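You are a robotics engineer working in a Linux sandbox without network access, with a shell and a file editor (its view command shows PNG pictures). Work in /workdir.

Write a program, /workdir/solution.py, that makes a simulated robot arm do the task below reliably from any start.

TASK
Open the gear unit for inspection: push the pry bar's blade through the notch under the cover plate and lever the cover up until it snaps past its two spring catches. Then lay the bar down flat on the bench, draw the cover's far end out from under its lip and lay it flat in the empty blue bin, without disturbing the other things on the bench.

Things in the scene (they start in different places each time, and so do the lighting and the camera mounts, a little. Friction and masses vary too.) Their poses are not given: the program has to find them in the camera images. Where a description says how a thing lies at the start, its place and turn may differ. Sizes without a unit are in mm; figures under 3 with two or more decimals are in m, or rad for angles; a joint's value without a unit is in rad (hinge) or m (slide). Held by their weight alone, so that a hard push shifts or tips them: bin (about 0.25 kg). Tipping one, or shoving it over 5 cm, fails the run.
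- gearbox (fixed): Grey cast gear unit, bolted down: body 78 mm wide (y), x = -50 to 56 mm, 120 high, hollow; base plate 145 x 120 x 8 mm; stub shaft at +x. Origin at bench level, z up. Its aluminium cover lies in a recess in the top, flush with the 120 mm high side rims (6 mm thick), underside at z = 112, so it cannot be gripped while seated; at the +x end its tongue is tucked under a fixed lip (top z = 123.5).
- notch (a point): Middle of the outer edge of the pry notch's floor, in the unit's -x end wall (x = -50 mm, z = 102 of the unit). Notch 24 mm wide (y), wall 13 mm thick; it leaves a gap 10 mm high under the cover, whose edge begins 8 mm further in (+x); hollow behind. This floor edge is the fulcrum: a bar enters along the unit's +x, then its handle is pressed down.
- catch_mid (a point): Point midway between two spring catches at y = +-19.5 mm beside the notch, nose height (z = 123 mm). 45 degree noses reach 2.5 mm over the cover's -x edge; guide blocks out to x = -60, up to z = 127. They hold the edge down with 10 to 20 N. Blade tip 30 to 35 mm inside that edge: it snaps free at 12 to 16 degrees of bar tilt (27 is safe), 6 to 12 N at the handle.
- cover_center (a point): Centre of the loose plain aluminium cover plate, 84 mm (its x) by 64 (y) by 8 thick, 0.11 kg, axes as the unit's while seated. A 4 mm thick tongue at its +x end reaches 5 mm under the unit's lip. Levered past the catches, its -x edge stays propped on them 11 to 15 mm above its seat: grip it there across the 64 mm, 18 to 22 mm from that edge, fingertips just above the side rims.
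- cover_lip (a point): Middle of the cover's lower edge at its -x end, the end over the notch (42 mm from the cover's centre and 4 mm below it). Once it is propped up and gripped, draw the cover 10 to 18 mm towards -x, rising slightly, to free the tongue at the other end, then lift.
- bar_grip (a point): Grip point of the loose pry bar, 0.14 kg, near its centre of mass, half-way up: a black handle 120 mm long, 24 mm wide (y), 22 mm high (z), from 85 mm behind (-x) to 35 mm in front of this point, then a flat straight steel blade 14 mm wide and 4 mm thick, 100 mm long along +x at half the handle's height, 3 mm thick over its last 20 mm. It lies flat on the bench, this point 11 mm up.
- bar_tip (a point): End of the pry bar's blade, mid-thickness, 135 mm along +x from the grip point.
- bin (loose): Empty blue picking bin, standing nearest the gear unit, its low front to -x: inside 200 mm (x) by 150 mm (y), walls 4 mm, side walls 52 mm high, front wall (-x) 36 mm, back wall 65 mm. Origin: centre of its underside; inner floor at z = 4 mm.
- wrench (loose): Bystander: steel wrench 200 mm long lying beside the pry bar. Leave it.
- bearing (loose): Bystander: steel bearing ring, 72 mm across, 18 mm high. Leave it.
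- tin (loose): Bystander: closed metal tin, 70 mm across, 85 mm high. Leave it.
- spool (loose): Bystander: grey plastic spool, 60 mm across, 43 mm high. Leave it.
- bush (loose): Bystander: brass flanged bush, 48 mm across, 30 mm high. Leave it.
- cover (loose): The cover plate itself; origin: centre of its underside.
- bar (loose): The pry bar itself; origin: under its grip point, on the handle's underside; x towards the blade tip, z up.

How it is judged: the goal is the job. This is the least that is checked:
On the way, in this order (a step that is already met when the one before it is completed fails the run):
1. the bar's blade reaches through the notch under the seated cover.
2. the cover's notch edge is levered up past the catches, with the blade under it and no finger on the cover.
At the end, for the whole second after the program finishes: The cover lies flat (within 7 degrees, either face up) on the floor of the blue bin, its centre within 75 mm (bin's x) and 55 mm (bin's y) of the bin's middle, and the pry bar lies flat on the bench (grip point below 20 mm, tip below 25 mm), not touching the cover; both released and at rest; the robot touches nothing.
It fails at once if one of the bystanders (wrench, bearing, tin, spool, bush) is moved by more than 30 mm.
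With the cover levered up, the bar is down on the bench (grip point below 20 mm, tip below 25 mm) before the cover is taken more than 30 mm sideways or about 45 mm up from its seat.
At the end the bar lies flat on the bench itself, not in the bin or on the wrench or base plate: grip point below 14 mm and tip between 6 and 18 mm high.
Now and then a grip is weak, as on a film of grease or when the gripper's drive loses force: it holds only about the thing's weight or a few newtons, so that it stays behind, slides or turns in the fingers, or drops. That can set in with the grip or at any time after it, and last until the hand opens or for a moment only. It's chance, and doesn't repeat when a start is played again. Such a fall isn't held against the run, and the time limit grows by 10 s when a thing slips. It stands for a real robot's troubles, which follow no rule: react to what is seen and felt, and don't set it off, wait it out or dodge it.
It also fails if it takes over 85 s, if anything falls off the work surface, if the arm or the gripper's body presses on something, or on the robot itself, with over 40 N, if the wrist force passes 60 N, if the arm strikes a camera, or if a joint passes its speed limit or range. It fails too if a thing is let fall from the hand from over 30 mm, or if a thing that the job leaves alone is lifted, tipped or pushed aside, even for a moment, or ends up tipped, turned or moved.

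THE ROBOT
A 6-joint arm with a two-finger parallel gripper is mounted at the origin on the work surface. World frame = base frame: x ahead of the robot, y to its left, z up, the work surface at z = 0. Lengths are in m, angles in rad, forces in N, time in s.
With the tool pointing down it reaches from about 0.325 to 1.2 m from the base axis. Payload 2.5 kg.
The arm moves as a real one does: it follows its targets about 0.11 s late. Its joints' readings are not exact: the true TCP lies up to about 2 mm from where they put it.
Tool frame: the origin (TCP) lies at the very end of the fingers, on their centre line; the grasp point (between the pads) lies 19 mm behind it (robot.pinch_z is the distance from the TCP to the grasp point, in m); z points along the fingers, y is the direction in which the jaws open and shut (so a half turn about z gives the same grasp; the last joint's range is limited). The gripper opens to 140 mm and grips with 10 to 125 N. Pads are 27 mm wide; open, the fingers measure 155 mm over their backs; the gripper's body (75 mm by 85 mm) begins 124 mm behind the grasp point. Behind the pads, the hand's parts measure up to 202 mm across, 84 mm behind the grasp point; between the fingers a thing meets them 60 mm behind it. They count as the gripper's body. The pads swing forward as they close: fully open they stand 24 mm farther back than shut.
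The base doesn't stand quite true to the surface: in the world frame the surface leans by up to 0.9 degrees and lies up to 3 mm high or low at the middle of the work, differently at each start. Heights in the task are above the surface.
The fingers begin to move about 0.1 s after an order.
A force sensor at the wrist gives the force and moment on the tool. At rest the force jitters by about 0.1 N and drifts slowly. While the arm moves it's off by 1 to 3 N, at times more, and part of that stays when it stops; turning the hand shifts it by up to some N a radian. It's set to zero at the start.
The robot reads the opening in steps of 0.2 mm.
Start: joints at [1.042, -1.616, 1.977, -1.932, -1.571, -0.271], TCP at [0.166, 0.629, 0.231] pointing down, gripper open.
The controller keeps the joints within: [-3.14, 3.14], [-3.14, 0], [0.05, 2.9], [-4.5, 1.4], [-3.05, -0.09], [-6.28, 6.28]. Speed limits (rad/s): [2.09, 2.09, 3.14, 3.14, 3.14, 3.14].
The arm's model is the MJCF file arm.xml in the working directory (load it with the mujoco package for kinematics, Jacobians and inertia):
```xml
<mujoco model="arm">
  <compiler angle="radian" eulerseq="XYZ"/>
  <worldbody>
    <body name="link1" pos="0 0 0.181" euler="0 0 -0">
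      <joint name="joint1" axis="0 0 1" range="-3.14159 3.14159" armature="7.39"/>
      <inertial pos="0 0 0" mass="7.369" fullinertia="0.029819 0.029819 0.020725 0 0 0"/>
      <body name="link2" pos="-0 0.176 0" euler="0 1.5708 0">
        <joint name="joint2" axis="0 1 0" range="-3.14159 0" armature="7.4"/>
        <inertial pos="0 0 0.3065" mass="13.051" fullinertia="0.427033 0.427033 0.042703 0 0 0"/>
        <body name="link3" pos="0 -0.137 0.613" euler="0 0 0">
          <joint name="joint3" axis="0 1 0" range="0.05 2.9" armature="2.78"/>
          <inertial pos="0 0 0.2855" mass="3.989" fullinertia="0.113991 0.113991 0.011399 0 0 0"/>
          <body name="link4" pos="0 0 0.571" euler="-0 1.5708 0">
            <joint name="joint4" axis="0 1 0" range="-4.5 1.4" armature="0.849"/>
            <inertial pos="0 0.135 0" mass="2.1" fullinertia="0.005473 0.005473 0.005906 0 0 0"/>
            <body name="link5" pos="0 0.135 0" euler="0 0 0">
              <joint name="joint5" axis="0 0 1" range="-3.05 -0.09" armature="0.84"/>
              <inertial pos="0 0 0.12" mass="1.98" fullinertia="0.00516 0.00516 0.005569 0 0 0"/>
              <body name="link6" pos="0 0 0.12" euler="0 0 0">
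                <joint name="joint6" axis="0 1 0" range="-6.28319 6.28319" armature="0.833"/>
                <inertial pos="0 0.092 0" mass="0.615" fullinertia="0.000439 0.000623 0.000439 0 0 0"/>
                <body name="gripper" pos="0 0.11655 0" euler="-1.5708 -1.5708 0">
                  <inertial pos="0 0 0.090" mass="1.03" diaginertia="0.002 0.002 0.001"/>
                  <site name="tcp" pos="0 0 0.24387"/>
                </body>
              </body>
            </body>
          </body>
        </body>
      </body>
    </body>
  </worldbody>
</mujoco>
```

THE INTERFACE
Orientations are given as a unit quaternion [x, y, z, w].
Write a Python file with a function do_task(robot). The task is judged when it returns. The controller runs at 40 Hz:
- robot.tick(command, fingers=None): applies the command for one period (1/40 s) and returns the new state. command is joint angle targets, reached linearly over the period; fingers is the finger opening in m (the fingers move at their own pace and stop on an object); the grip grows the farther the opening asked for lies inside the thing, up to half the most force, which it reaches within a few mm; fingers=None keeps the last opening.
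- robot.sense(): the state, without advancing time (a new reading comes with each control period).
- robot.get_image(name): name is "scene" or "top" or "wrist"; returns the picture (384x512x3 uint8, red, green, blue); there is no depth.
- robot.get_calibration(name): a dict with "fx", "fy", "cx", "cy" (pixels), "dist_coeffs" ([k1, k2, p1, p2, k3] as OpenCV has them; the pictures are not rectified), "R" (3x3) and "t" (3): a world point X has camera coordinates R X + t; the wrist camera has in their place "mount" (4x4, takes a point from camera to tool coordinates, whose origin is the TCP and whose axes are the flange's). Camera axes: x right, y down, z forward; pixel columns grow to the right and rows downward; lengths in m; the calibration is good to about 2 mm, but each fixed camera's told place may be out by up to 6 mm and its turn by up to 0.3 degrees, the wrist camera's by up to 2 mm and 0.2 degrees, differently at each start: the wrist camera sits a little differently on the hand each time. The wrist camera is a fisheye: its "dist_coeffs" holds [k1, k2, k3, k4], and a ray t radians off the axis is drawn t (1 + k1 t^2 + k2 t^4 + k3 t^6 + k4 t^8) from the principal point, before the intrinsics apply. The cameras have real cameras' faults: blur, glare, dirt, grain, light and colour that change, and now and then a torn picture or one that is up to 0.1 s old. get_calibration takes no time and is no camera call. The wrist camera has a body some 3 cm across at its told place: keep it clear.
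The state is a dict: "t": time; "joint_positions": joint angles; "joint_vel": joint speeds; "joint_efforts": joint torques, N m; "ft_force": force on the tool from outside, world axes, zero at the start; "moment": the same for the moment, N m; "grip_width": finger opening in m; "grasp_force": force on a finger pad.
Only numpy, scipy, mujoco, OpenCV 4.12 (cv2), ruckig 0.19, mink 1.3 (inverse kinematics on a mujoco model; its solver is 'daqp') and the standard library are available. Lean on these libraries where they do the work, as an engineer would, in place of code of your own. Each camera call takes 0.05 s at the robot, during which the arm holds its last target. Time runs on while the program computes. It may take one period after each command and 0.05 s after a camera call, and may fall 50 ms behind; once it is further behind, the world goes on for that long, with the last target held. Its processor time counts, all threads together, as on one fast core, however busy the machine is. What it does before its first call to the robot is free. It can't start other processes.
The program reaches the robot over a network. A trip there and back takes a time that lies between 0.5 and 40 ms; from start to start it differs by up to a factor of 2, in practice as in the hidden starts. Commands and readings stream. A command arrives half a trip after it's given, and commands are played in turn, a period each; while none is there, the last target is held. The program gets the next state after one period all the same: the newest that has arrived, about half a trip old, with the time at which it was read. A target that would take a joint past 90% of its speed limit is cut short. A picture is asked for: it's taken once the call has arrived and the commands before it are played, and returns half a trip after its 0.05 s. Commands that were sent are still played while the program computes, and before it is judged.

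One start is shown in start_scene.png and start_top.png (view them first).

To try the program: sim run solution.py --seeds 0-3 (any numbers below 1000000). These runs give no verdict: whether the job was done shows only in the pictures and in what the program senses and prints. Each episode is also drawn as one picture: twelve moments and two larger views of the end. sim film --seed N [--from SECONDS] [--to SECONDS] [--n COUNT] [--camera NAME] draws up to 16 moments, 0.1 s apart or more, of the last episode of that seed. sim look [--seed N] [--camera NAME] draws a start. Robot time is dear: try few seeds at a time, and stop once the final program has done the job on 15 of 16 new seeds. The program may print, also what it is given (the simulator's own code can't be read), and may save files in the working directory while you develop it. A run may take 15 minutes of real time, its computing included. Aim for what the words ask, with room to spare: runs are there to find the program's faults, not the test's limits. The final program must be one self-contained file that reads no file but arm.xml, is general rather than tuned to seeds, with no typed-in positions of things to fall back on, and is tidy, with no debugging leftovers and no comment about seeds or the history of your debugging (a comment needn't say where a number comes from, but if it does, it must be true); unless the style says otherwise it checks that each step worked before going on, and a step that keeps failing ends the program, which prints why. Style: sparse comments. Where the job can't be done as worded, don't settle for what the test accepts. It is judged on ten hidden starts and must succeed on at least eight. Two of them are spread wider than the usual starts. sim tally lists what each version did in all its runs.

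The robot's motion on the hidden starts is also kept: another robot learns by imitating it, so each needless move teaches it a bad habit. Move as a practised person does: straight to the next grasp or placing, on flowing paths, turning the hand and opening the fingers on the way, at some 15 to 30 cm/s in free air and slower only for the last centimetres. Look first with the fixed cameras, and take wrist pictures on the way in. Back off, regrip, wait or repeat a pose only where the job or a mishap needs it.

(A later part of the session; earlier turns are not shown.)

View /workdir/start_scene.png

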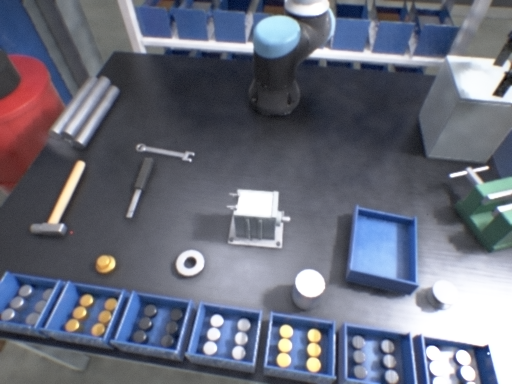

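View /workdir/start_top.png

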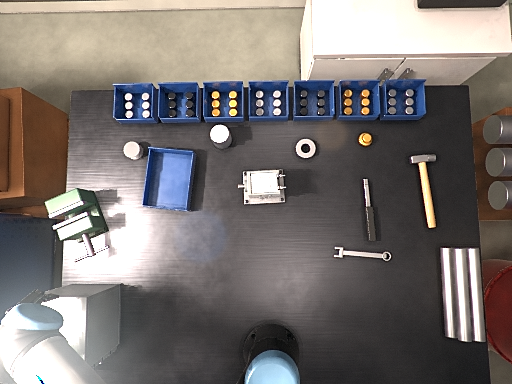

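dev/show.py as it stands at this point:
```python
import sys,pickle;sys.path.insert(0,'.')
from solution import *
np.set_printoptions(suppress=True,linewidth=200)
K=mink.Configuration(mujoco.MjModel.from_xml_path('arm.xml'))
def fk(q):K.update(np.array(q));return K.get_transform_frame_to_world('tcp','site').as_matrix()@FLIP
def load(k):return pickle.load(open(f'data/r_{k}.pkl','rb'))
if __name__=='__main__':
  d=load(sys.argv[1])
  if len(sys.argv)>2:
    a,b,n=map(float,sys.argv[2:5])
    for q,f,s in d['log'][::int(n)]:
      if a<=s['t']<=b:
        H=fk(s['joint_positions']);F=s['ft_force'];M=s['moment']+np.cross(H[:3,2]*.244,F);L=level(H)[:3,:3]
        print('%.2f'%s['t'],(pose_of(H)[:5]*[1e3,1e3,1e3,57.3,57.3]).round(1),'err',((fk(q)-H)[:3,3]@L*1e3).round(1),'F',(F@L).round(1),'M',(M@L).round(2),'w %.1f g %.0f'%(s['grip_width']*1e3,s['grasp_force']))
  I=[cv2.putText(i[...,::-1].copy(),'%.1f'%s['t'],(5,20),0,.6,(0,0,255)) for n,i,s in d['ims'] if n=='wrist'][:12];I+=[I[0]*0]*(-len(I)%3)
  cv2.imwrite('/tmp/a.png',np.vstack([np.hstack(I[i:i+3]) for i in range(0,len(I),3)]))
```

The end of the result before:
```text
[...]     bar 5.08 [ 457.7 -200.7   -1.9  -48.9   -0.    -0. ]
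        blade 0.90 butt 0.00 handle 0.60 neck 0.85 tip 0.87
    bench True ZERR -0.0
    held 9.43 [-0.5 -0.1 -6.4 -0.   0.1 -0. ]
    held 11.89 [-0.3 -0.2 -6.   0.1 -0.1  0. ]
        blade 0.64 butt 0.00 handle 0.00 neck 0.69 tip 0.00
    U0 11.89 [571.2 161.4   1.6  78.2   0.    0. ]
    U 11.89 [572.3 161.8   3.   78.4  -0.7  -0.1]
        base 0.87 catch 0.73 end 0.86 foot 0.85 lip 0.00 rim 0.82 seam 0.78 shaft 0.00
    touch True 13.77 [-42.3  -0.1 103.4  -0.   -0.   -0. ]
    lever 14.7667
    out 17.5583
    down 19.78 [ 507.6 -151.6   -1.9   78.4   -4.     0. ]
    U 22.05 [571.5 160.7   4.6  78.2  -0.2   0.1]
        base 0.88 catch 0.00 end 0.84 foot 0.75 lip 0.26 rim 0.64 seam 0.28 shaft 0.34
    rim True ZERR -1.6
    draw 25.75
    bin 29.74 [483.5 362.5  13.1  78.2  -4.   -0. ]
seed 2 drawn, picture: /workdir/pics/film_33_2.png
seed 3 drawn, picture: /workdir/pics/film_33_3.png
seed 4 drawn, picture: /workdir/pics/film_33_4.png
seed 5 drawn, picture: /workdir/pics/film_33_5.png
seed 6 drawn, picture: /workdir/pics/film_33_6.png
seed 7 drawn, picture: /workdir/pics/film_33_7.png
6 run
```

```bash
cd /workdir; python dev/show.py 5707 9.3 19 3; python dev/show.py 03cc 25.2 26.8 3;python dev/show.py 26e0 25.6 27.2 3; python - <<'E'
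import pickle,cv2,numpy as np
R=[]
for k in '03cc 5707 6bf5 396b 0017 26e0'.split():
    d=pickle.load(open(f'data/r_{k}.pkl','rb'));R.append(np.hstack([i[:290,130:330,::-1] if j<7 else i[40:330,130:330,::-1] for j,i in enumerate([i for n,i,s in d['ims'] if n=='wrist'])]))
cv2.imwrite('/tmp/a.png',np.vstack(R))
E
```

View /tmp/a.png

```text
9.35 [ 543.5 -282.2    2.5 -161.     0. ] err [ 0.2 -0.5 -0.4] F [0.9 0.3 4.2] M [0.13 0.27 0.  ] w 20.6 g 63
9.43 [ 543.5 -282.2    2.5 -161.     0. ] err [ 0.2 -0.5 -0.4] F [0.8 0.3 4.3] M [0.14 0.26 0.  ] w 20.6 g 63
9.50 [ 543.5 -282.2    2.5 -161.     0. ] err [ 0.2 -0.5 -0.4] F [0.9 0.4 4.4] M [ 0.06  0.24 -0.  ] w 20.6 g 63
9.57 [ 543.2 -281.9    2.2 -161.     0. ] err [ 0.1 -0.1 -0.1] F [0.6 0.5 0.7] M [ 0.04  0.21 -0.  ] w 23.2 g 14
9.74 [ 543.2 -281.9    2.2 -161.     0. ] err [ 0.1 -0.1  0.3] F [0.8 0.4 0.2] M [0.01 0.21 0.  ] w 23.4 g 10
9.82 [ 543.1 -281.9    2.2 -161.     0. ] err [ 0.  -0.1  2.8] F [ 0.5  0.2 -1.6] M [ 0.    0.16 -0.  ] w 23.4 g 10
9.89 [ 543.  -281.7    3.  -161.    -0. ] err [-0.1  0.1  8.7] F [ 0.6  0.6 -2. ] M [-0.06  0.15  0.  ] w 23.4 g 10
9.97 [ 542.8 -281.6    6.4 -161.    -0. ] err [-0.2  0.3 16.9] F [ 1.1  1.  -3.2] M [-0.19  0.26  0.  ] w 23.4 g 9
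10.04 [ 542.8 -281.5   13.7 -161.    -0. ] err [-0.2  0.4 24.4] F [ 0.6 -0.9 -3.1] M [0.27 0.14 0.01] w 23.4 g 7
10.12 [ 542.8 -281.6   25.3 -161.    -0. ] err [-0.2  0.3 28.9] F [ 1.4 -0.8 -1.7] M [0.21 0.33 0.01] w 12.8 g 0
10.19 [ 543.  -281.7   39.9 -161.    -0. ] err [-0.2 -0.1 29.5] F [ 0.7 -0.3 -1.2] M [0.09 0.15 0.  ] w 12.1 g 0
10.27 [ 543.2 -281.8   55.5 -161.    -0. ] err [-0.6 -1.3 26.7] F [0.1 1.8 0.2] M [-0.41  0.01  0.01] w 12.1 g 0
10.34 [ 543.4 -281.4   70.2 -161.4   -0. ] err [-1.9 -4.1 21.4] F [ 1.6  0.9 -0.4] M [-0.17  0.35  0.  ] w 12.1 g 0
10.42 [ 543.7 -279.8   82.5 -162.6   -0.2] err [-3.6 -7.9 15.7] F [ 2.8  1.3 -1. ] M [-0.24  0.63  0.02] w 12.1 g 0
10.49 [ 544.3 -276.    91.7 -165.2   -0.5] err [ -5.  -12.2  12. ] F [3.2 0.3 0.9] M [ 0.02  0.72 -0.  ] w 12.1 g 0
10.57 [ 545.2 -269.9   98.4 -169.4   -0.9] err [ -5.5 -16.1  11.4] F [ 1.2  0.2 -0.4] M [0.04 0.26 0.02] w 12.1 g 0
10.64 [ 546.3 -261.5  104.3 -175.1   -1.6] err [ -4.5 -18.7  11.9] F [ 2.1  0.6 -1.9] M [-0.09  0.52  0.  ] w 12.1 g 0
10.72 [ 547.8 -251.8  110.5  178.3   -2.3] err [ -2.5 -19.8  12.3] F [-0.4 -0.2 -2. ] M [ 0.04 -0.03  0.  ] w 12.1 g 0
10.79 [ 549.5 -241.4  116.9  171.3   -3.1] err [  0.  -20.2  12.4] F [ 2.  -0.4 -1.5] M [0.07 0.61 0.  ] w 12.1 g 0
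10.87 [ 551.2 -230.9  123.4  164.1   -4. ] err [  2.6 -20.1  12.4] F [ 1.   0.5 -1.3] M [-0.14  0.41  0.01] w 12.1 g 0
10.94 [ 552.9 -220.4  129.9  156.8   -4.8] err [  5.1 -19.6  12.4] F [ 0.6  0.5 -0.8] M [-0.14  0.37 -0.01] w 12.1 g 0
11.02 [ 554.5 -209.9  136.4  149.6   -5.6] err [  7.6 -18.8  12.4] F [0.  0.5 0. ] M [-0.13  0.25 -0.  ] w 12.1 g 0
11.09 [ 556.2 -199.3  142.9  142.3   -6.4] err [  9.9 -17.7  12.4] F [ 0.5  1.  -1.9] M [-0.26  0.34 -0.03] w 12.1 g 0
11.17 [ 557.9 -188.8  149.4  135.1   -7.2] err [ 12.1 -16.3  12.4] F [ 0.8  0.3 -1.8] M [-0.1   0.47 -0.01] w 12.1 g 0
11.24 [ 559.5 -178.3  155.9  127.8   -8.1] err [ 14.  -14.7  12.4] F [ 2.   0.5 -0.2] M [-0.16  0.82 -0.01] w 12.1 g 0
11.32 [ 561.1 -167.7  162.4  120.5   -8.9] err [ 15.3 -12.4  12.1] F [ 1.   1.4 -1.1] M [-0.38  0.59 -0.06] w 12.1 g 0
11.39 [ 562.8 -157.4  168.8  113.4   -9.7] err [15.  -9.4 10.8] F [-0.2  0.1 -1.2] M [-0.05  0.31 -0.01] w 12.1 g 0
11.47 [ 564.3 -147.9  174.7  106.8  -10.4] err [12.8 -6.   8.6] F [ 0.3  1.7 -0.7] M [-0.42  0.45 -0.1 ] w 12.1 g 0
11.54 [ 565.5 -140.   179.6  101.4  -11.1] err [ 9.3 -3.3  5.9] F [0.9 0.8 0.4] M [-0.18  0.62 -0.06] w 12.1 g 0
11.62 [ 566.3 -134.3  183.2   97.5  -11.5] err [ 5.3 -1.5  3.2] F [ 0.3 -0.3 -0.4] M [ 0.08  0.46 -0.  ] w 12.1 g 0
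11.69 [ 566.9 -130.9  185.3   95.2  -11.8] err [ 2.2 -0.5  1.2] F [ 0.6  0.1 -0.3] M [-0.02  0.57 -0.03] w 12.1 g 0
11.77 [ 567.1 -129.3  186.2   94.1  -11.9] err [ 0.7 -0.1  0.3] F [-0.4  0.6 -0.5] M [-0.13  0.35 -0.03] w 12.1 g 0
11.93 [ 567.2 -128.6  186.5   93.6  -12. ] err [ 0. -0. -0.] F [-0.2 -0.1 -0.8] M [0.03 0.43 0.01] w 12.1 g 0
12.01 [ 567.2 -128.6  186.5   93.6  -12. ] err [-0.   0.  -0.6] F [-0.2  0.1 -0.8] M [-0.03  0.41 -0.01] w 12.1 g 0
12.08 [ 567.2 -128.6  186.4   93.6  -12. ] err [-0.3  0.1 -3.2] F [-0.3  0.2 -0.5] M [-0.05  0.42 -0.03] w 12.1 g 0
12.16 [ 567.3 -128.8  185.3   93.6  -11.8] err [-0.5  0.2 -8.2] F [-0.6  0.  -0.1] M [-0.    0.36 -0.  ] w 12.1 g 0
12.23 [ 567.4 -129.2  181.9   93.6  -11.2] err [ -0.8   0.3 -14.3] F [-1.3  0.3  1. ] M [-0.1   0.25 -0.04] w 12.1 g 0
12.31 [ 567.4 -129.8  175.4   93.6  -10.1] err [ -0.9   0.4 -19.4] F [-0.2  1.1  1.1] M [-0.27  0.46 -0.06] w 12.1 g 0
12.38 [ 567.3 -130.5  165.9   93.5   -8.5] err [ -0.8   0.5 -22.2] F [0.6 0.2 0. ] M [-0.07  0.55 -0.01] w 12.1 g 0
12.46 [ 567.2 -131.1  154.5   93.5   -6.6] err [ -0.6   0.4 -22.1] F [-0.5  0.2 -1.1] M [-0.04  0.14 -0.01] w 12.1 g 0
12.53 [ 567.  -131.5  142.5   93.5   -4.7] err [ -0.4   0.3 -19.1] F [-1.2  0.2  0.2] M [-0.04 -0.11  0.  ] w 12.1 g 0
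12.61 [ 566.8 -131.6  131.8   93.4   -2.9] err [ -0.4   0.1 -13.7] F [-0.1  0.2 -1.6] M [-0.03  0.06  0.  ] w 12.1 g 0
12.68 [ 566.5 -131.6  123.5   93.4   -1.6] err [-0.3 -0.1 -7.8] F [ 1.4 -0.1 -0.8] M [0.05 0.33 0.01] w 12.1 g 0
12.76 [ 566.5 -131.7  118.4   93.4   -0.8] err [ 0.8 -0.2 -4.9] F [-0.   0.2 -1.3] M [-0.03 -0.03  0.  ] w 12.1 g 0
12.83 [ 566.5 -131.4  115.6   93.4   -0.4] err [ 2.4 -0.2 -5.1] F [-0.3  0.6 -0.5] M [-0.11 -0.07  0.01] w 12.1 g 0
12.91 [ 566.6 -130.3  113.1   93.4   -0.2] err [ 3.3 -0.1 -5.8] F [ 0.1 -0.6 -0.7] M [ 0.16  0.04 -0.  ] w 12.1 g 0
12.98 [ 566.5 -128.7  110.1   93.4   -0.2] err [ 3.6 -0.  -5.9] F [ 0.1 -0.4 -0.5] M [0.09 0.04 0.  ] w 12.1 g 0
13.06 [ 566.4 -126.8  107.    93.4   -0.2] err [ 2.7 -0.  -4.5] F [-0.3  0.2 -0.2] M [-0.04 -0.07  0.  ] w 12.1 g 0
13.13 [ 566.3 -125.1  104.3   93.4   -0.2] err [ 1.1 -0.1 -1.9] F [-0.1  0.3 -0.4] M [-0.05 -0.05  0.01] w 12.1 g 0
13.21 [ 566.2 -124.2  102.8   93.4   -0.2] err [ 0.5 -0.1 -0.7] F [ 0.4  0.4 -0.7] M [-0.09  0.06  0.  ] w 12.1 g 0
13.28 [ 566.2 -124.   102.4   93.4   -0.2] err [ 1.1 -0.1 -1.1] F [-0.8  0.4 -0.3] M [-0.07 -0.16  0.01] w 12.1 g 0
13.36 [ 566.3 -123.5  101.9   93.4   -0.1] err [ 1.6  0.  -1.6] F [-0.3  0.1 -0.2] M [ 0.   -0.05 -0.02] w 12.1 g 0
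13.43 [ 566.3 -122.7  101.2   93.4   -0.1] err [ 1.8  0.  -1.8] F [-0.5 -0.1 -0.3] M [ 0.05 -0.1  -0.  ] w 12.1 g 0
13.51 [ 566.2 -121.8  100.2   93.4   -0.1] err [ 1.8 -0.  -1.8] F [ 0.2 -0.2 -0.6] M [ 0.07  0.04 -0.  ] w 12.1 g 0
13.58 [ 566.2 -120.9   99.3   93.4   -0.2] err [ 1.8 -0.  -1.8] F [-0.1  0.4 -1.5] M [-0.08 -0.03  0.  ] w 12.1 g 0
13.66 [ 566.1 -119.9   98.3   93.4   -0.2] err [ 1.8 -0.  -1.8] F [-0.  -0.1 -0.2] M [ 0.03 -0.    0.  ] w 12.1 g 0
13.73 [ 566.1 -118.9   97.4   93.4   -0.2] err [ 1.8 -0.  -1.8] F [-0.6  0.4 -0.5] M [-0.07 -0.14  0.02] w 12.1 g 0
13.81 [ 566.  -118.    96.4   93.4   -0.2] err [ 1.8 -0.  -1.8] F [-0.6  0.7  0.1] M [-0.17 -0.14  0.  ] w 12.1 g 0
13.88 [ 566.  -117.    95.5   93.4   -0.2] err [ 1.8 -0.  -1.8] F [-0.4  0.3 -0.4] M [-0.06 -0.1  -0.01] w 12.1 g 0
13.96 [ 565.9 -116.1   94.5   93.4   -0.2] err [ 1.8 -0.  -1.8] F [-0.   0.5 -0.1] M [-0.1  0.  -0. ] w 12.1 g 0
14.03 [ 565.9 -115.1   93.6   93.4   -0.2] err [ 1.8 -0.  -1.8] F [ 0.3  0.8 -0.2] M [-0.17  0.09 -0.  ] w 12.1 g 0
14.11 [ 565.8 -114.2   92.6   93.4   -0.2] err [ 1.2 -0.  -1.2] F [ 0.4  0.7 -0.6] M [-0.16  0.1   0.01] w 12.1 g 0
14.18 [ 565.7 -113.4   91.8   93.4   -0.2] err [ 0.5 -0.  -0.3] F [ 0.3  0.4 -0.5] M [-0.09  0.05  0.  ] w 12.1 g 0
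14.26 [ 565.7 -113.    91.5   93.4   -0.2] err [ 0.5 -0.   1.8] F [ 0.   0.3 -0.7] M [-0.05  0.01 -0.  ] w 12.1 g 0
14.33 [ 565.6 -112.8   92.    93.4   -0.2] err [ 0.9 -0.1  3.4] F [-0.  -0.  -0.7] M [ 0.02  0.02 -0.01] w 12.1 g 0
14.41 [ 565.6 -112.3   93.7   93.4   -0.2] err [ 2.7 -0.1  2.2] F [-0.5 -0.  -0.5] M [ 0.03 -0.1  -0.  ] w 12.1 g 0
14.48 [ 565.7 -111.3   95.2   93.4   -0.1] err [5.9 0.1 0.7] F [-0.3  0.2 -0.7] M [-0.02  0.01  0.01] w 12.1 g 0
14.56 [ 565.6 -108.8   95.7   93.4   -0.1] err [7.9 0.1 0.1] F [-1.   0.4 -0.7] M [-0.08 -0.17  0.01] w 12.1 g 0
14.63 [ 565.3 -104.8   95.9   93.4   -0.1] err [8.4 0.1 0. ] F [-0.6  0.6 -0.8] M [-0.11 -0.11  0.01] w 12.1 g 0
14.71 [ 565.  -100.5   95.9   93.4   -0.1] err [8.5 0.  0. ] F [ 0.   0.7 -0.5] M [-0.15  0.03  0.01] w 12.1 g 0
14.78 [564.7 -96.   95.9  93.4  -0.2] err [8.3 0.  0. ] F [-0.7  0.3 -0.8] M [-0.06 -0.14  0.01] w 12.1 g 0
14.86 [564.5 -91.6  95.9  93.4  -0.2] err [ 5.9  0.  -0.1] F [-0.8  0.6 -0.2] M [-0.12 -0.21 -0.  ] w 12.1 g 0
14.93 [564.2 -88.   95.9  93.4  -0.2] err [ 2.4 -0.  -1.4] F [ 0.1  0.8 -0.2] M [-0.18 -0.05 -0.  ] w 12.1 g 0
15.01 [564.2 -86.2  95.5  93.4  -0.1] err [ 0.7  0.  -1.7] F [-0.3  0.7 -0.6] M [-0.15 -0.12 -0.  ] w 12.1 g 0
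15.08 [564.1 -85.7  94.5  93.4  -0.1] err [ 0.1  0.  -0.8] F [-0.7  0.7 -0.7] M [-0.15 -0.16  0.01] w 12.1 g 0
15.16 [564.1 -85.5  93.9  93.4  -0.2] err [-0.  -0.  -0.4] F [-0.4  0.  -0.2] M [ 0.01 -0.09  0.  ] w 12.1 g 0
15.23 [564.1 -85.5  93.7  93.4  -0.2] err [ 0.1 -0.  -0.8] F [-0.4  0.5 -0.4] M [-0.1  -0.11 -0.  ] w 12.1 g 0
15.31 [564.1 -85.5  93.4  93.4  -0.4] err [ 0.  -0.  -1.6] F [ 0.1  0.5 -0.3] M [-0.11  0.01 -0.01] w 12.1 g 0
15.38 [564.1 -85.4  92.7  93.4  -0.8] err [ 0.1 -0.  -2.6] F [ 0.4 -0.4 -0.1] M [ 0.12  0.09 -0.01] w 12.1 g 0
15.46 [564.1 -85.3  91.5  93.4  -1.6] err [ 0.2 -0.  -3.6] F [-0.   0.2 -0.5] M [-0.03  0.01  0.01] w 12.1 g 0
15.53 [564.1 -85.2  89.7  93.4  -2.6] err [ 0.3 -0.  -4.2] F [-0.5 -0.3 -0.2] M [ 0.09 -0.05  0.01] w 12.1 g 0
15.61 [564.1 -85.   87.6  93.4  -4. ] err [ 0.4 -0.  -4.5] F [ 0.4 -0.  -0.5] M [0.02 0.22 0.01] w 12.1 g 0
15.68 [564.1 -84.8  85.2  93.4  -5.4] err [ 0.6 -0.1 -4.5] F [ 0.2 -0.7 -0.6] M [0.2  0.25 0.01] w 12.1 g 0
15.76 [564.1 -84.5  82.8  93.4  -6.9] err [ 0.8 -0.1 -4.5] F [-0.3 -0.2 -0.7] M [0.06 0.18 0.  ] w 12.1 g 0
15.83 [564.1 -84.1  80.4  93.4  -8.4] err [ 0.9 -0.1 -4.5] F [-0.1  0.5 -0.9] M [-0.09  0.28 -0.03] w 12.1 g 0
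15.91 [564.1 -83.6  78.   93.5  -9.9] err [ 1.  -0.1 -4.5] F [-0.2  0.  -0.7] M [ 0.01  0.35 -0.  ] w 12.1 g 0
15.98 [564.1 -83.1  75.6  93.5 -11.4] err [ 1.1 -0.1 -4.4] F [-1.6 -0.4 -0.7] M [0.12 0.08 0.03] w 12.1 g 0
16.06 [564.1 -82.5  73.3  93.5 -12.9] err [ 1.3 -0.1 -4.4] F [-0.2  1.3 -1.3] M [-0.29  0.43 -0.07] w 12.1 g 0
16.13 [564.1 -81.9  70.9  93.5 -14.4] err [ 1.4 -0.1 -4.3] F [-0.4  0.5 -0.7] M [-0.09  0.47 -0.02] w 12.1 g 0
16.21 [564.1 -81.2  68.6  93.5 -15.9] err [ 1.5 -0.1 -4.3] F [-0.5 -0.4  0.1] M [0.12 0.55 0.02] w 12.1 g 0
16.28 [564.  -80.4  66.3  93.5 -17.4] err [ 1.6 -0.1 -4.3] F [-0.7 -0.3  0.5] M [0.08 0.59 0.02] w 12.1 g 0
16.36 [564.  -79.6  64.   93.5 -18.9] err [ 1.6 -0.1 -4.1] F [-1.   0.6 -0.2] M [-0.12  0.52 -0.05] w 12.1 g 0
16.43 [564.  -78.7  61.8  93.5 -20.4] err [ 1.5 -0.1 -3.5] F [-0.2  1.   0. ] M [-0.21  0.82 -0.09] w 12.1 g 0
16.51 [563.9 -78.   59.9  93.5 -21.7] err [ 1.2 -0.  -2.7] F [-0.6  1.  -0.1] M [-0.22  0.76 -0.1 ] w 12.1 g 0
16.58 [563.9 -77.3  58.2  93.5 -22.8] err [ 0.9 -0.1 -1.7] F [ 0.   0.5 -0.5] M [-0.08  0.92 -0.05] w 12.1 g 0
16.66 [563.9 -76.8  57.1  93.6 -23.5] err [ 0.5 -0.1 -0.8] F [-0.5  0.5 -0.3] M [-0.09  0.86 -0.06] w 12.1 g 0
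16.73 [563.9 -76.5  56.5  93.6 -23.9] err [ 0.2 -0.  -0.3] F [-0.7  0.2 -0.7] M [-0.02  0.78 -0.03] w 12.1 g 0
16.90 [563.9 -76.4  56.3  93.6 -24.1] err [0.  0.  0.1] F [-0.1  0.5 -0.5] M [-0.06  0.9  -0.06] w 12.1 g 0
16.98 [563.9 -76.3  56.3  93.6 -24.1] err [-0.3 -0.   0.7] F [-0.2  0.4 -0.5] M [-0.07  0.9  -0.04] w 12.1 g 0
17.05 [563.9 -76.4  56.5  93.6 -24. ] err [-0.8 -0.   2. ] F [-0.1  0.3 -0.4] M [-0.05  0.97 -0.03] w 12.1 g 0
17.12 [563.9 -76.8  57.2  93.5 -23.5] err [-1.5 -0.   3.9] F [-0.6 -0.1 -1. ] M [ 0.06  0.79 -0.01] w 12.1 g 0
17.20 [563.9 -77.6  58.8  93.5 -22.4] err [-2.1 -0.   6. ] F [-0.2 -0.4 -1.1] M [0.09 0.87 0.01] w 12.1 g 0
17.27 [563.9 -78.7  61.5  93.5 -20.7] err [-2.5 -0.   7.9] F [-1.9 -0.3 -2.4] M [ 0.08  0.31 -0.  ] w 12.1 g 0
17.35 [563.9 -80.   65.2  93.5 -18.3] err [-2.5 -0.1  9.1] F [-1.1 -0.1 -0.8] M [ 0.03  0.51 -0.02] w 12.1 g 0
17.43 [564.  -81.4  69.8  93.5 -15.6] err [-2.2 -0.   9.4] F [-1.   0.9 -1.2] M [-0.2   0.38 -0.06] w 12.1 g 0
17.50 [564.  -82.6  74.6  93.5 -12.7] err [-1.7 -0.   8.7] F [-0.6  0.2 -1.2] M [-0.04  0.32 -0.02] w 12.1 g 0
17.57 [564.1 -83.6  79.3  93.5  -9.9] err [-1.2 -0.   7.1] F [0.9 0.8 0. ] M [-0.18  0.59 -0.04] w 12.1 g 0
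17.65 [564.1 -84.2  83.3  93.4  -7.6] err [-0.8  0.   5. ] F [-0.1 -0.1 -0.4] M [ 0.05  0.2  -0.01] w 12.1 g 0
17.73 [564.1 -84.6  86.3  93.4  -5.9] err [-0.5  0.   2.8] F [ 0.5 -1.1  0.6] M [0.3  0.28 0.02] w 12.1 g 0
17.80 [564.2 -84.7  88.1  93.4  -4.9] err [-0.3  0.   1.1] F [ 0.7 -0.1  0.4] M [0.04 0.29 0.  ] w 12.1 g 0
17.88 [564.2 -84.9  89.   93.4  -4.4] err [-0.4  0.   0.3] F [ 0.8  0.3 -0.5] M [-0.04  0.31 -0.02] w 12.1 g 0
17.95 [564.2 -85.   89.2  93.4  -4.2] err [-2.4  0.   0.1] F [ 0.4  0.2 -0.5] M [-0.02  0.24 -0.01] w 12.1 g 0
18.02 [564.2 -85.8  89.3  93.4  -4.2] err [-7.6 -0.   0.2] F [ 0.4  0.2 -0.3] M [-0.04  0.14 -0.  ] w 12.1 g 0
18.10 [564.3 -88.8  89.3  93.4  -4.2] err [-14.4  -0.    0.3] F [ 1.2  1.4 -0.3] M [-0.32  0.33 -0.03] w 12.1 g 0
18.18 [564.7 -95.2  89.5  93.4  -4.2] err [-19.1  -0.    0.5] F [-0.7 -1.  -0.5] M [ 0.27 -0.13  0.02] w 12.1 g 0
18.25 [ 565.3 -104.7   89.7   93.4   -4.2] err [-20.9   0.    0.5] F [ 1.  -1.1 -0.9] M [0.29 0.35 0.02] w 12.1 g 0
18.32 [ 566.  -115.4   90.    93.4   -4.2] err [-21.3   0.1   0.5] F [ 1.  -0.8  1. ] M [0.23 0.42 0.  ] w 12.1 g 0
18.40 [ 566.6 -126.6   90.2   93.4   -4.1] err [-21.    0.1   0.4] F [ 0.1  1.  -0.7] M [-0.22  0.2  -0.03] w 12.1 g 0
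18.48 [ 567.3 -137.7   90.5   93.4   -4.1] err [-18.2   0.1  -1.2] F [ 0.6  0.6 -0.3] M [-0.12  0.34 -0.01] w 12.1 g 0
18.55 [ 568.  -147.9   90.3   93.4   -4.1] err [-13.    0.1  -6. ] F [ 0.2 -1.1 -0.1] M [0.3  0.32 0.02] w 12.1 g 0
18.62 [ 568.6 -155.7   88.1   93.4   -4.1] err [ -8.1   0.1 -13.4] F [-0.4 -0.1  1.1] M [ 0.06  0.2  -0.  ] w 12.1 g 0
18.70 [ 569.  -160.8   82.5   93.4   -4.1] err [ -5.8   0.2 -20.5] F [ 0.8  1.  -0. ] M [-0.22  0.43 -0.03] w 12.1 g 0
18.77 [ 569.3 -164.2   72.8   93.4   -4.1] err [ -5.5   0.1 -24.6] F [-0.4  0.4 -0.1] M [-0.08  0.08 -0.01] w 12.1 g 0
18.85 [ 569.6 -167.2   60.4   93.4   -4. ] err [ -5.4   0.  -25. ] F [-0.4  1.2  0. ] M [-0.29  0.05 -0.01] w 12.1 g 0
18.93 [ 569.7 -170.    47.1   93.4   -4. ] err [ -4.6  -0.1 -21.3] F [-0.5 -0.5 -0.2] M [0.13 0.09 0.01] w 12.1 g 0
19.00 [ 569.8 -172.6   35.    93.4   -4. ] err [ -3.2  -0.2 -14.3] F [-0.2  0.4 -1.1] M [-0.09  0.16 -0.01] w 12.1 g 0
25.25 [544.6  -3.6 118.8  72.3  -0.2] err [ 0.  -0.  -0.2] F [-0.9  4.9  6.1] M [ 0.49 -0.07 -0.01] w 60.1 g 63
25.41 [544.6  -3.6 118.8  72.3  -0.2] err [-0. -0.  0.] F [-0.8  4.8  6.1] M [ 0.48 -0.06 -0.01] w 60.1 g 63
25.48 [544.6  -3.6 118.8  72.3  -0.1] err [-0.2 -0.1  0.9] F [-0.7  4.3  4.8] M [ 0.37 -0.26 -0.02] w 60.1 g 63
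25.56 [544.5  -3.6 119.3  72.3   0.3] err [-0.4 -0.1  1.7] F [0.3 2.8 3.7] M [ 0.52 -0.51  0.01] w 60.1 g 63
25.63 [544.4  -3.8 120.1  72.3   1.1] err [-0.8 -0.2  1.9] F [0.4 1.9 2.1] M [ 0.31 -0.39  0.04] w 60.1 g 63
25.71 [544.3  -4.1 121.1  72.3   2. ] err [-3.2 -0.1  1.6] F [1.2 2.2 2.5] M [ 0.3  -0.45  0.06] w 60.1 g 63
25.78 [544.   -5.4 122.   72.3   2.6] err [-5.6 -0.1  1.5] F [1.8 1.4 1.7] M [ 0.32 -0.24  0.05] w 60.1 g 63
25.86 [543.1  -8.1 122.8  72.3   2.9] err [-6.3 -0.1  1.5] F [3.  1.1 2.3] M [ 0.27 -0.72 -0.01] w 60.1 g 63
25.93 [542.3 -11.1 123.8  72.4   3. ] err [-5.4 -0.   1.4] F [1.9 2.6 3.5] M [ 0.42 -0.29  0.12] w 60.1 g 63
26.01 [541.2 -14.2 124.6  72.3   3.2] err [-2.4 -0.1  3.1] F [0.5 0.8 0.6] M [ 0.19 -0.18  0.02] w 60.1 g 63
26.08 [540.6 -15.8 125.8  72.3   3.2] err [-0.8 -0.2  7.9] F [-0.6 -0.  -1.5] M [-0.02 -0.25 -0.  ] w 60.1 g 63
26.16 [540.3 -16.3 129.3  72.3   2.9] err [-0.4 -0.4 13.3] F [-0.3  0.3 -3. ] M [-0.08 -0.18 -0.  ] w 60.1 g 63
26.23 [540.2 -16.5 135.9  72.3   2.4] err [-0.3 -0.5 16.5] F [-0.5  0.6 -2.4] M [-0.16 -0.19 -0.01] w 60.1 g 63
26.31 [540.4 -16.7 144.7  72.3   1.7] err [-0.3 -0.3 16.3] F [-0.9  0.6 -2. ] M [-0.15 -0.27 -0.  ] w 60.1 g 63
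26.38 [540.6 -16.9 153.9  72.3   1. ] err [-0.2 -0.1 12.5] F [-0.3  0.1 -1.3] M [-0.05 -0.08  0.  ] w 60.1 g 63
26.46 [540.7 -17.1 161.6  72.3   0.4] err [-0.1  0.1  6.8] F [-1.1 -0.6 -0.3] M [ 0.14 -0.23 -0.  ] w 60.1 g 63
26.53 [540.8 -17.3 166.2  72.3   0. ] err [0.  0.2 2.4] F [-1.  -0.2 -0.4] M [ 0.02 -0.19 -0.01] w 60.1 g 63
26.61 [540.8 -17.3 168.   72.3  -0.1] err [0.1 0.1 0.6] F [-0.4 -0.2 -1. ] M [ 0.03 -0.07 -0.  ] w 60.1 g 63
26.77 [540.6 -17.2 168.5  72.3  -0.2] err [0.1 0.  0.1] F [-1.  0. -1.] M [-0.03 -0.21 -0.01] w 60.1 g 63
25.62 [567.6 138.7 124.2  78.2  -0.2] err [-0.   0.4 -0.5] F [-0.7  0.7  6.6] M [ 0.16  0.16 -0.02] w 59.9 g 63
25.80 [567.6 138.7 124.2  78.2  -0.2] err [-0.   0.4 -0.4] F [-0.7  0.8  6.8] M [ 0.15  0.15 -0.01] w 59.9 g 63
25.88 [567.6 138.7 124.2  78.2  -0.2] err [-0.2  0.4  0.3] F [-0.7  0.6  6.1] M [ 0.14  0.11 -0.01] w 59.9 g 63
25.95 [567.5 138.7 124.4  78.1   0. ] err [-0.3  0.3  1.3] F [0.2 0.1 2.6] M [-0.16 -0.2  -0.08] w 59.9 g 63
26.02 [567.3 138.5 125.   78.1   0.7] err [-0.5  0.2  1.8] F [ 0.4 -0.1  0.6] M [-0.   -0.18  0.01] w 59.9 g 63
26.10 [567.2 138.3 126.   78.1   1.7] err [-2.2  0.1  1.6] F [-0.1 -0.4  2.1] M [ 0.14 -0.48 -0.  ] w 59.9 g 63
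26.18 [567.1 137.6 127.   78.2   2.4] err [-5.1  0.2  1.4] F [0.9 0.1 1.4] M [ 0.02 -0.32 -0.  ] w 59.9 g 63
26.25 [566.6 135.4 127.8  78.2   2.8] err [-6.5  0.1  1.5] F [ 0.3  0.3 -0.1] M [-0.07 -0.27  0.  ] w 59.9 g 63
26.32 [566.1 132.4 128.7  78.2   3. ] err [-6.4  0.2  1.3] F [2.1 0.4 2.6] M [-0.16  0.01 -0.  ] w 59.9 g 63
26.40 [565.3 128.9 129.5  78.2   3.2] err [-3.6  0.1  2.2] F [0.5 0.5 0.9] M [-0.13 -0.1  -0.  ] w 59.9 g 63
26.48 [564.6 126.7 130.3  78.2   3.2] err [-1.3 -0.1  6.1] F [ 0.4 -0.1 -1.6] M [0.03 0.03 0.  ] w 59.9 g 63
26.55 [564.2 125.8 132.6  78.2   3.1] err [-0.5 -0.3 12. ] F [ 0.1 -0.6 -2.4] M [ 0.12 -0.09 -0.01] w 59.9 g 63
26.62 [564.1 125.5 137.8  78.2   2.7] err [-0.3 -0.4 16.5] F [-0.3 -0.6 -0.7] M [ 0.14 -0.22 -0.01] w 59.9 g 63
26.70 [564.1 125.3 145.8  78.2   2. ] err [-0.3 -0.3 17.7] F [-0.3  0.6 -1. ] M [-0.15 -0.17  0.  ] w 59.9 g 63
26.77 [564.3 125.1 155.1  78.2   1.3] err [-0.2 -0.1 15.2] F [ 0.1  0.8 -0.8] M [-0.19  0.01  0.01] w 59.9 g 63
26.85 [564.4 125.  163.7  78.2   0.6] err [-0.1  0.   9.5] F [0.6 0.8 0.6] M [-0.2   0.18  0.  ] w 59.9 g 63
26.93 [564.6 124.9 169.7  78.2   0.1] err [-0.   0.2  4. ] F [-0.8 -0.8 -0.2] M [ 0.18 -0.14  0.02] w 59.9 g 63
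27.00 [564.6 124.8 172.6  78.1  -0.1] err [0.  0.2 1.1] F [-0.4 -0.  -0.7] M [ 0.   -0.07  0.01] w 59.9 g 63
27.17 [564.4 124.9 173.6  78.2  -0.2] err [0.  0.  0.1] F [-0.1  0.2 -0.8] M [-0.06 -0.   -0.  ] w 59.9 g 63
```

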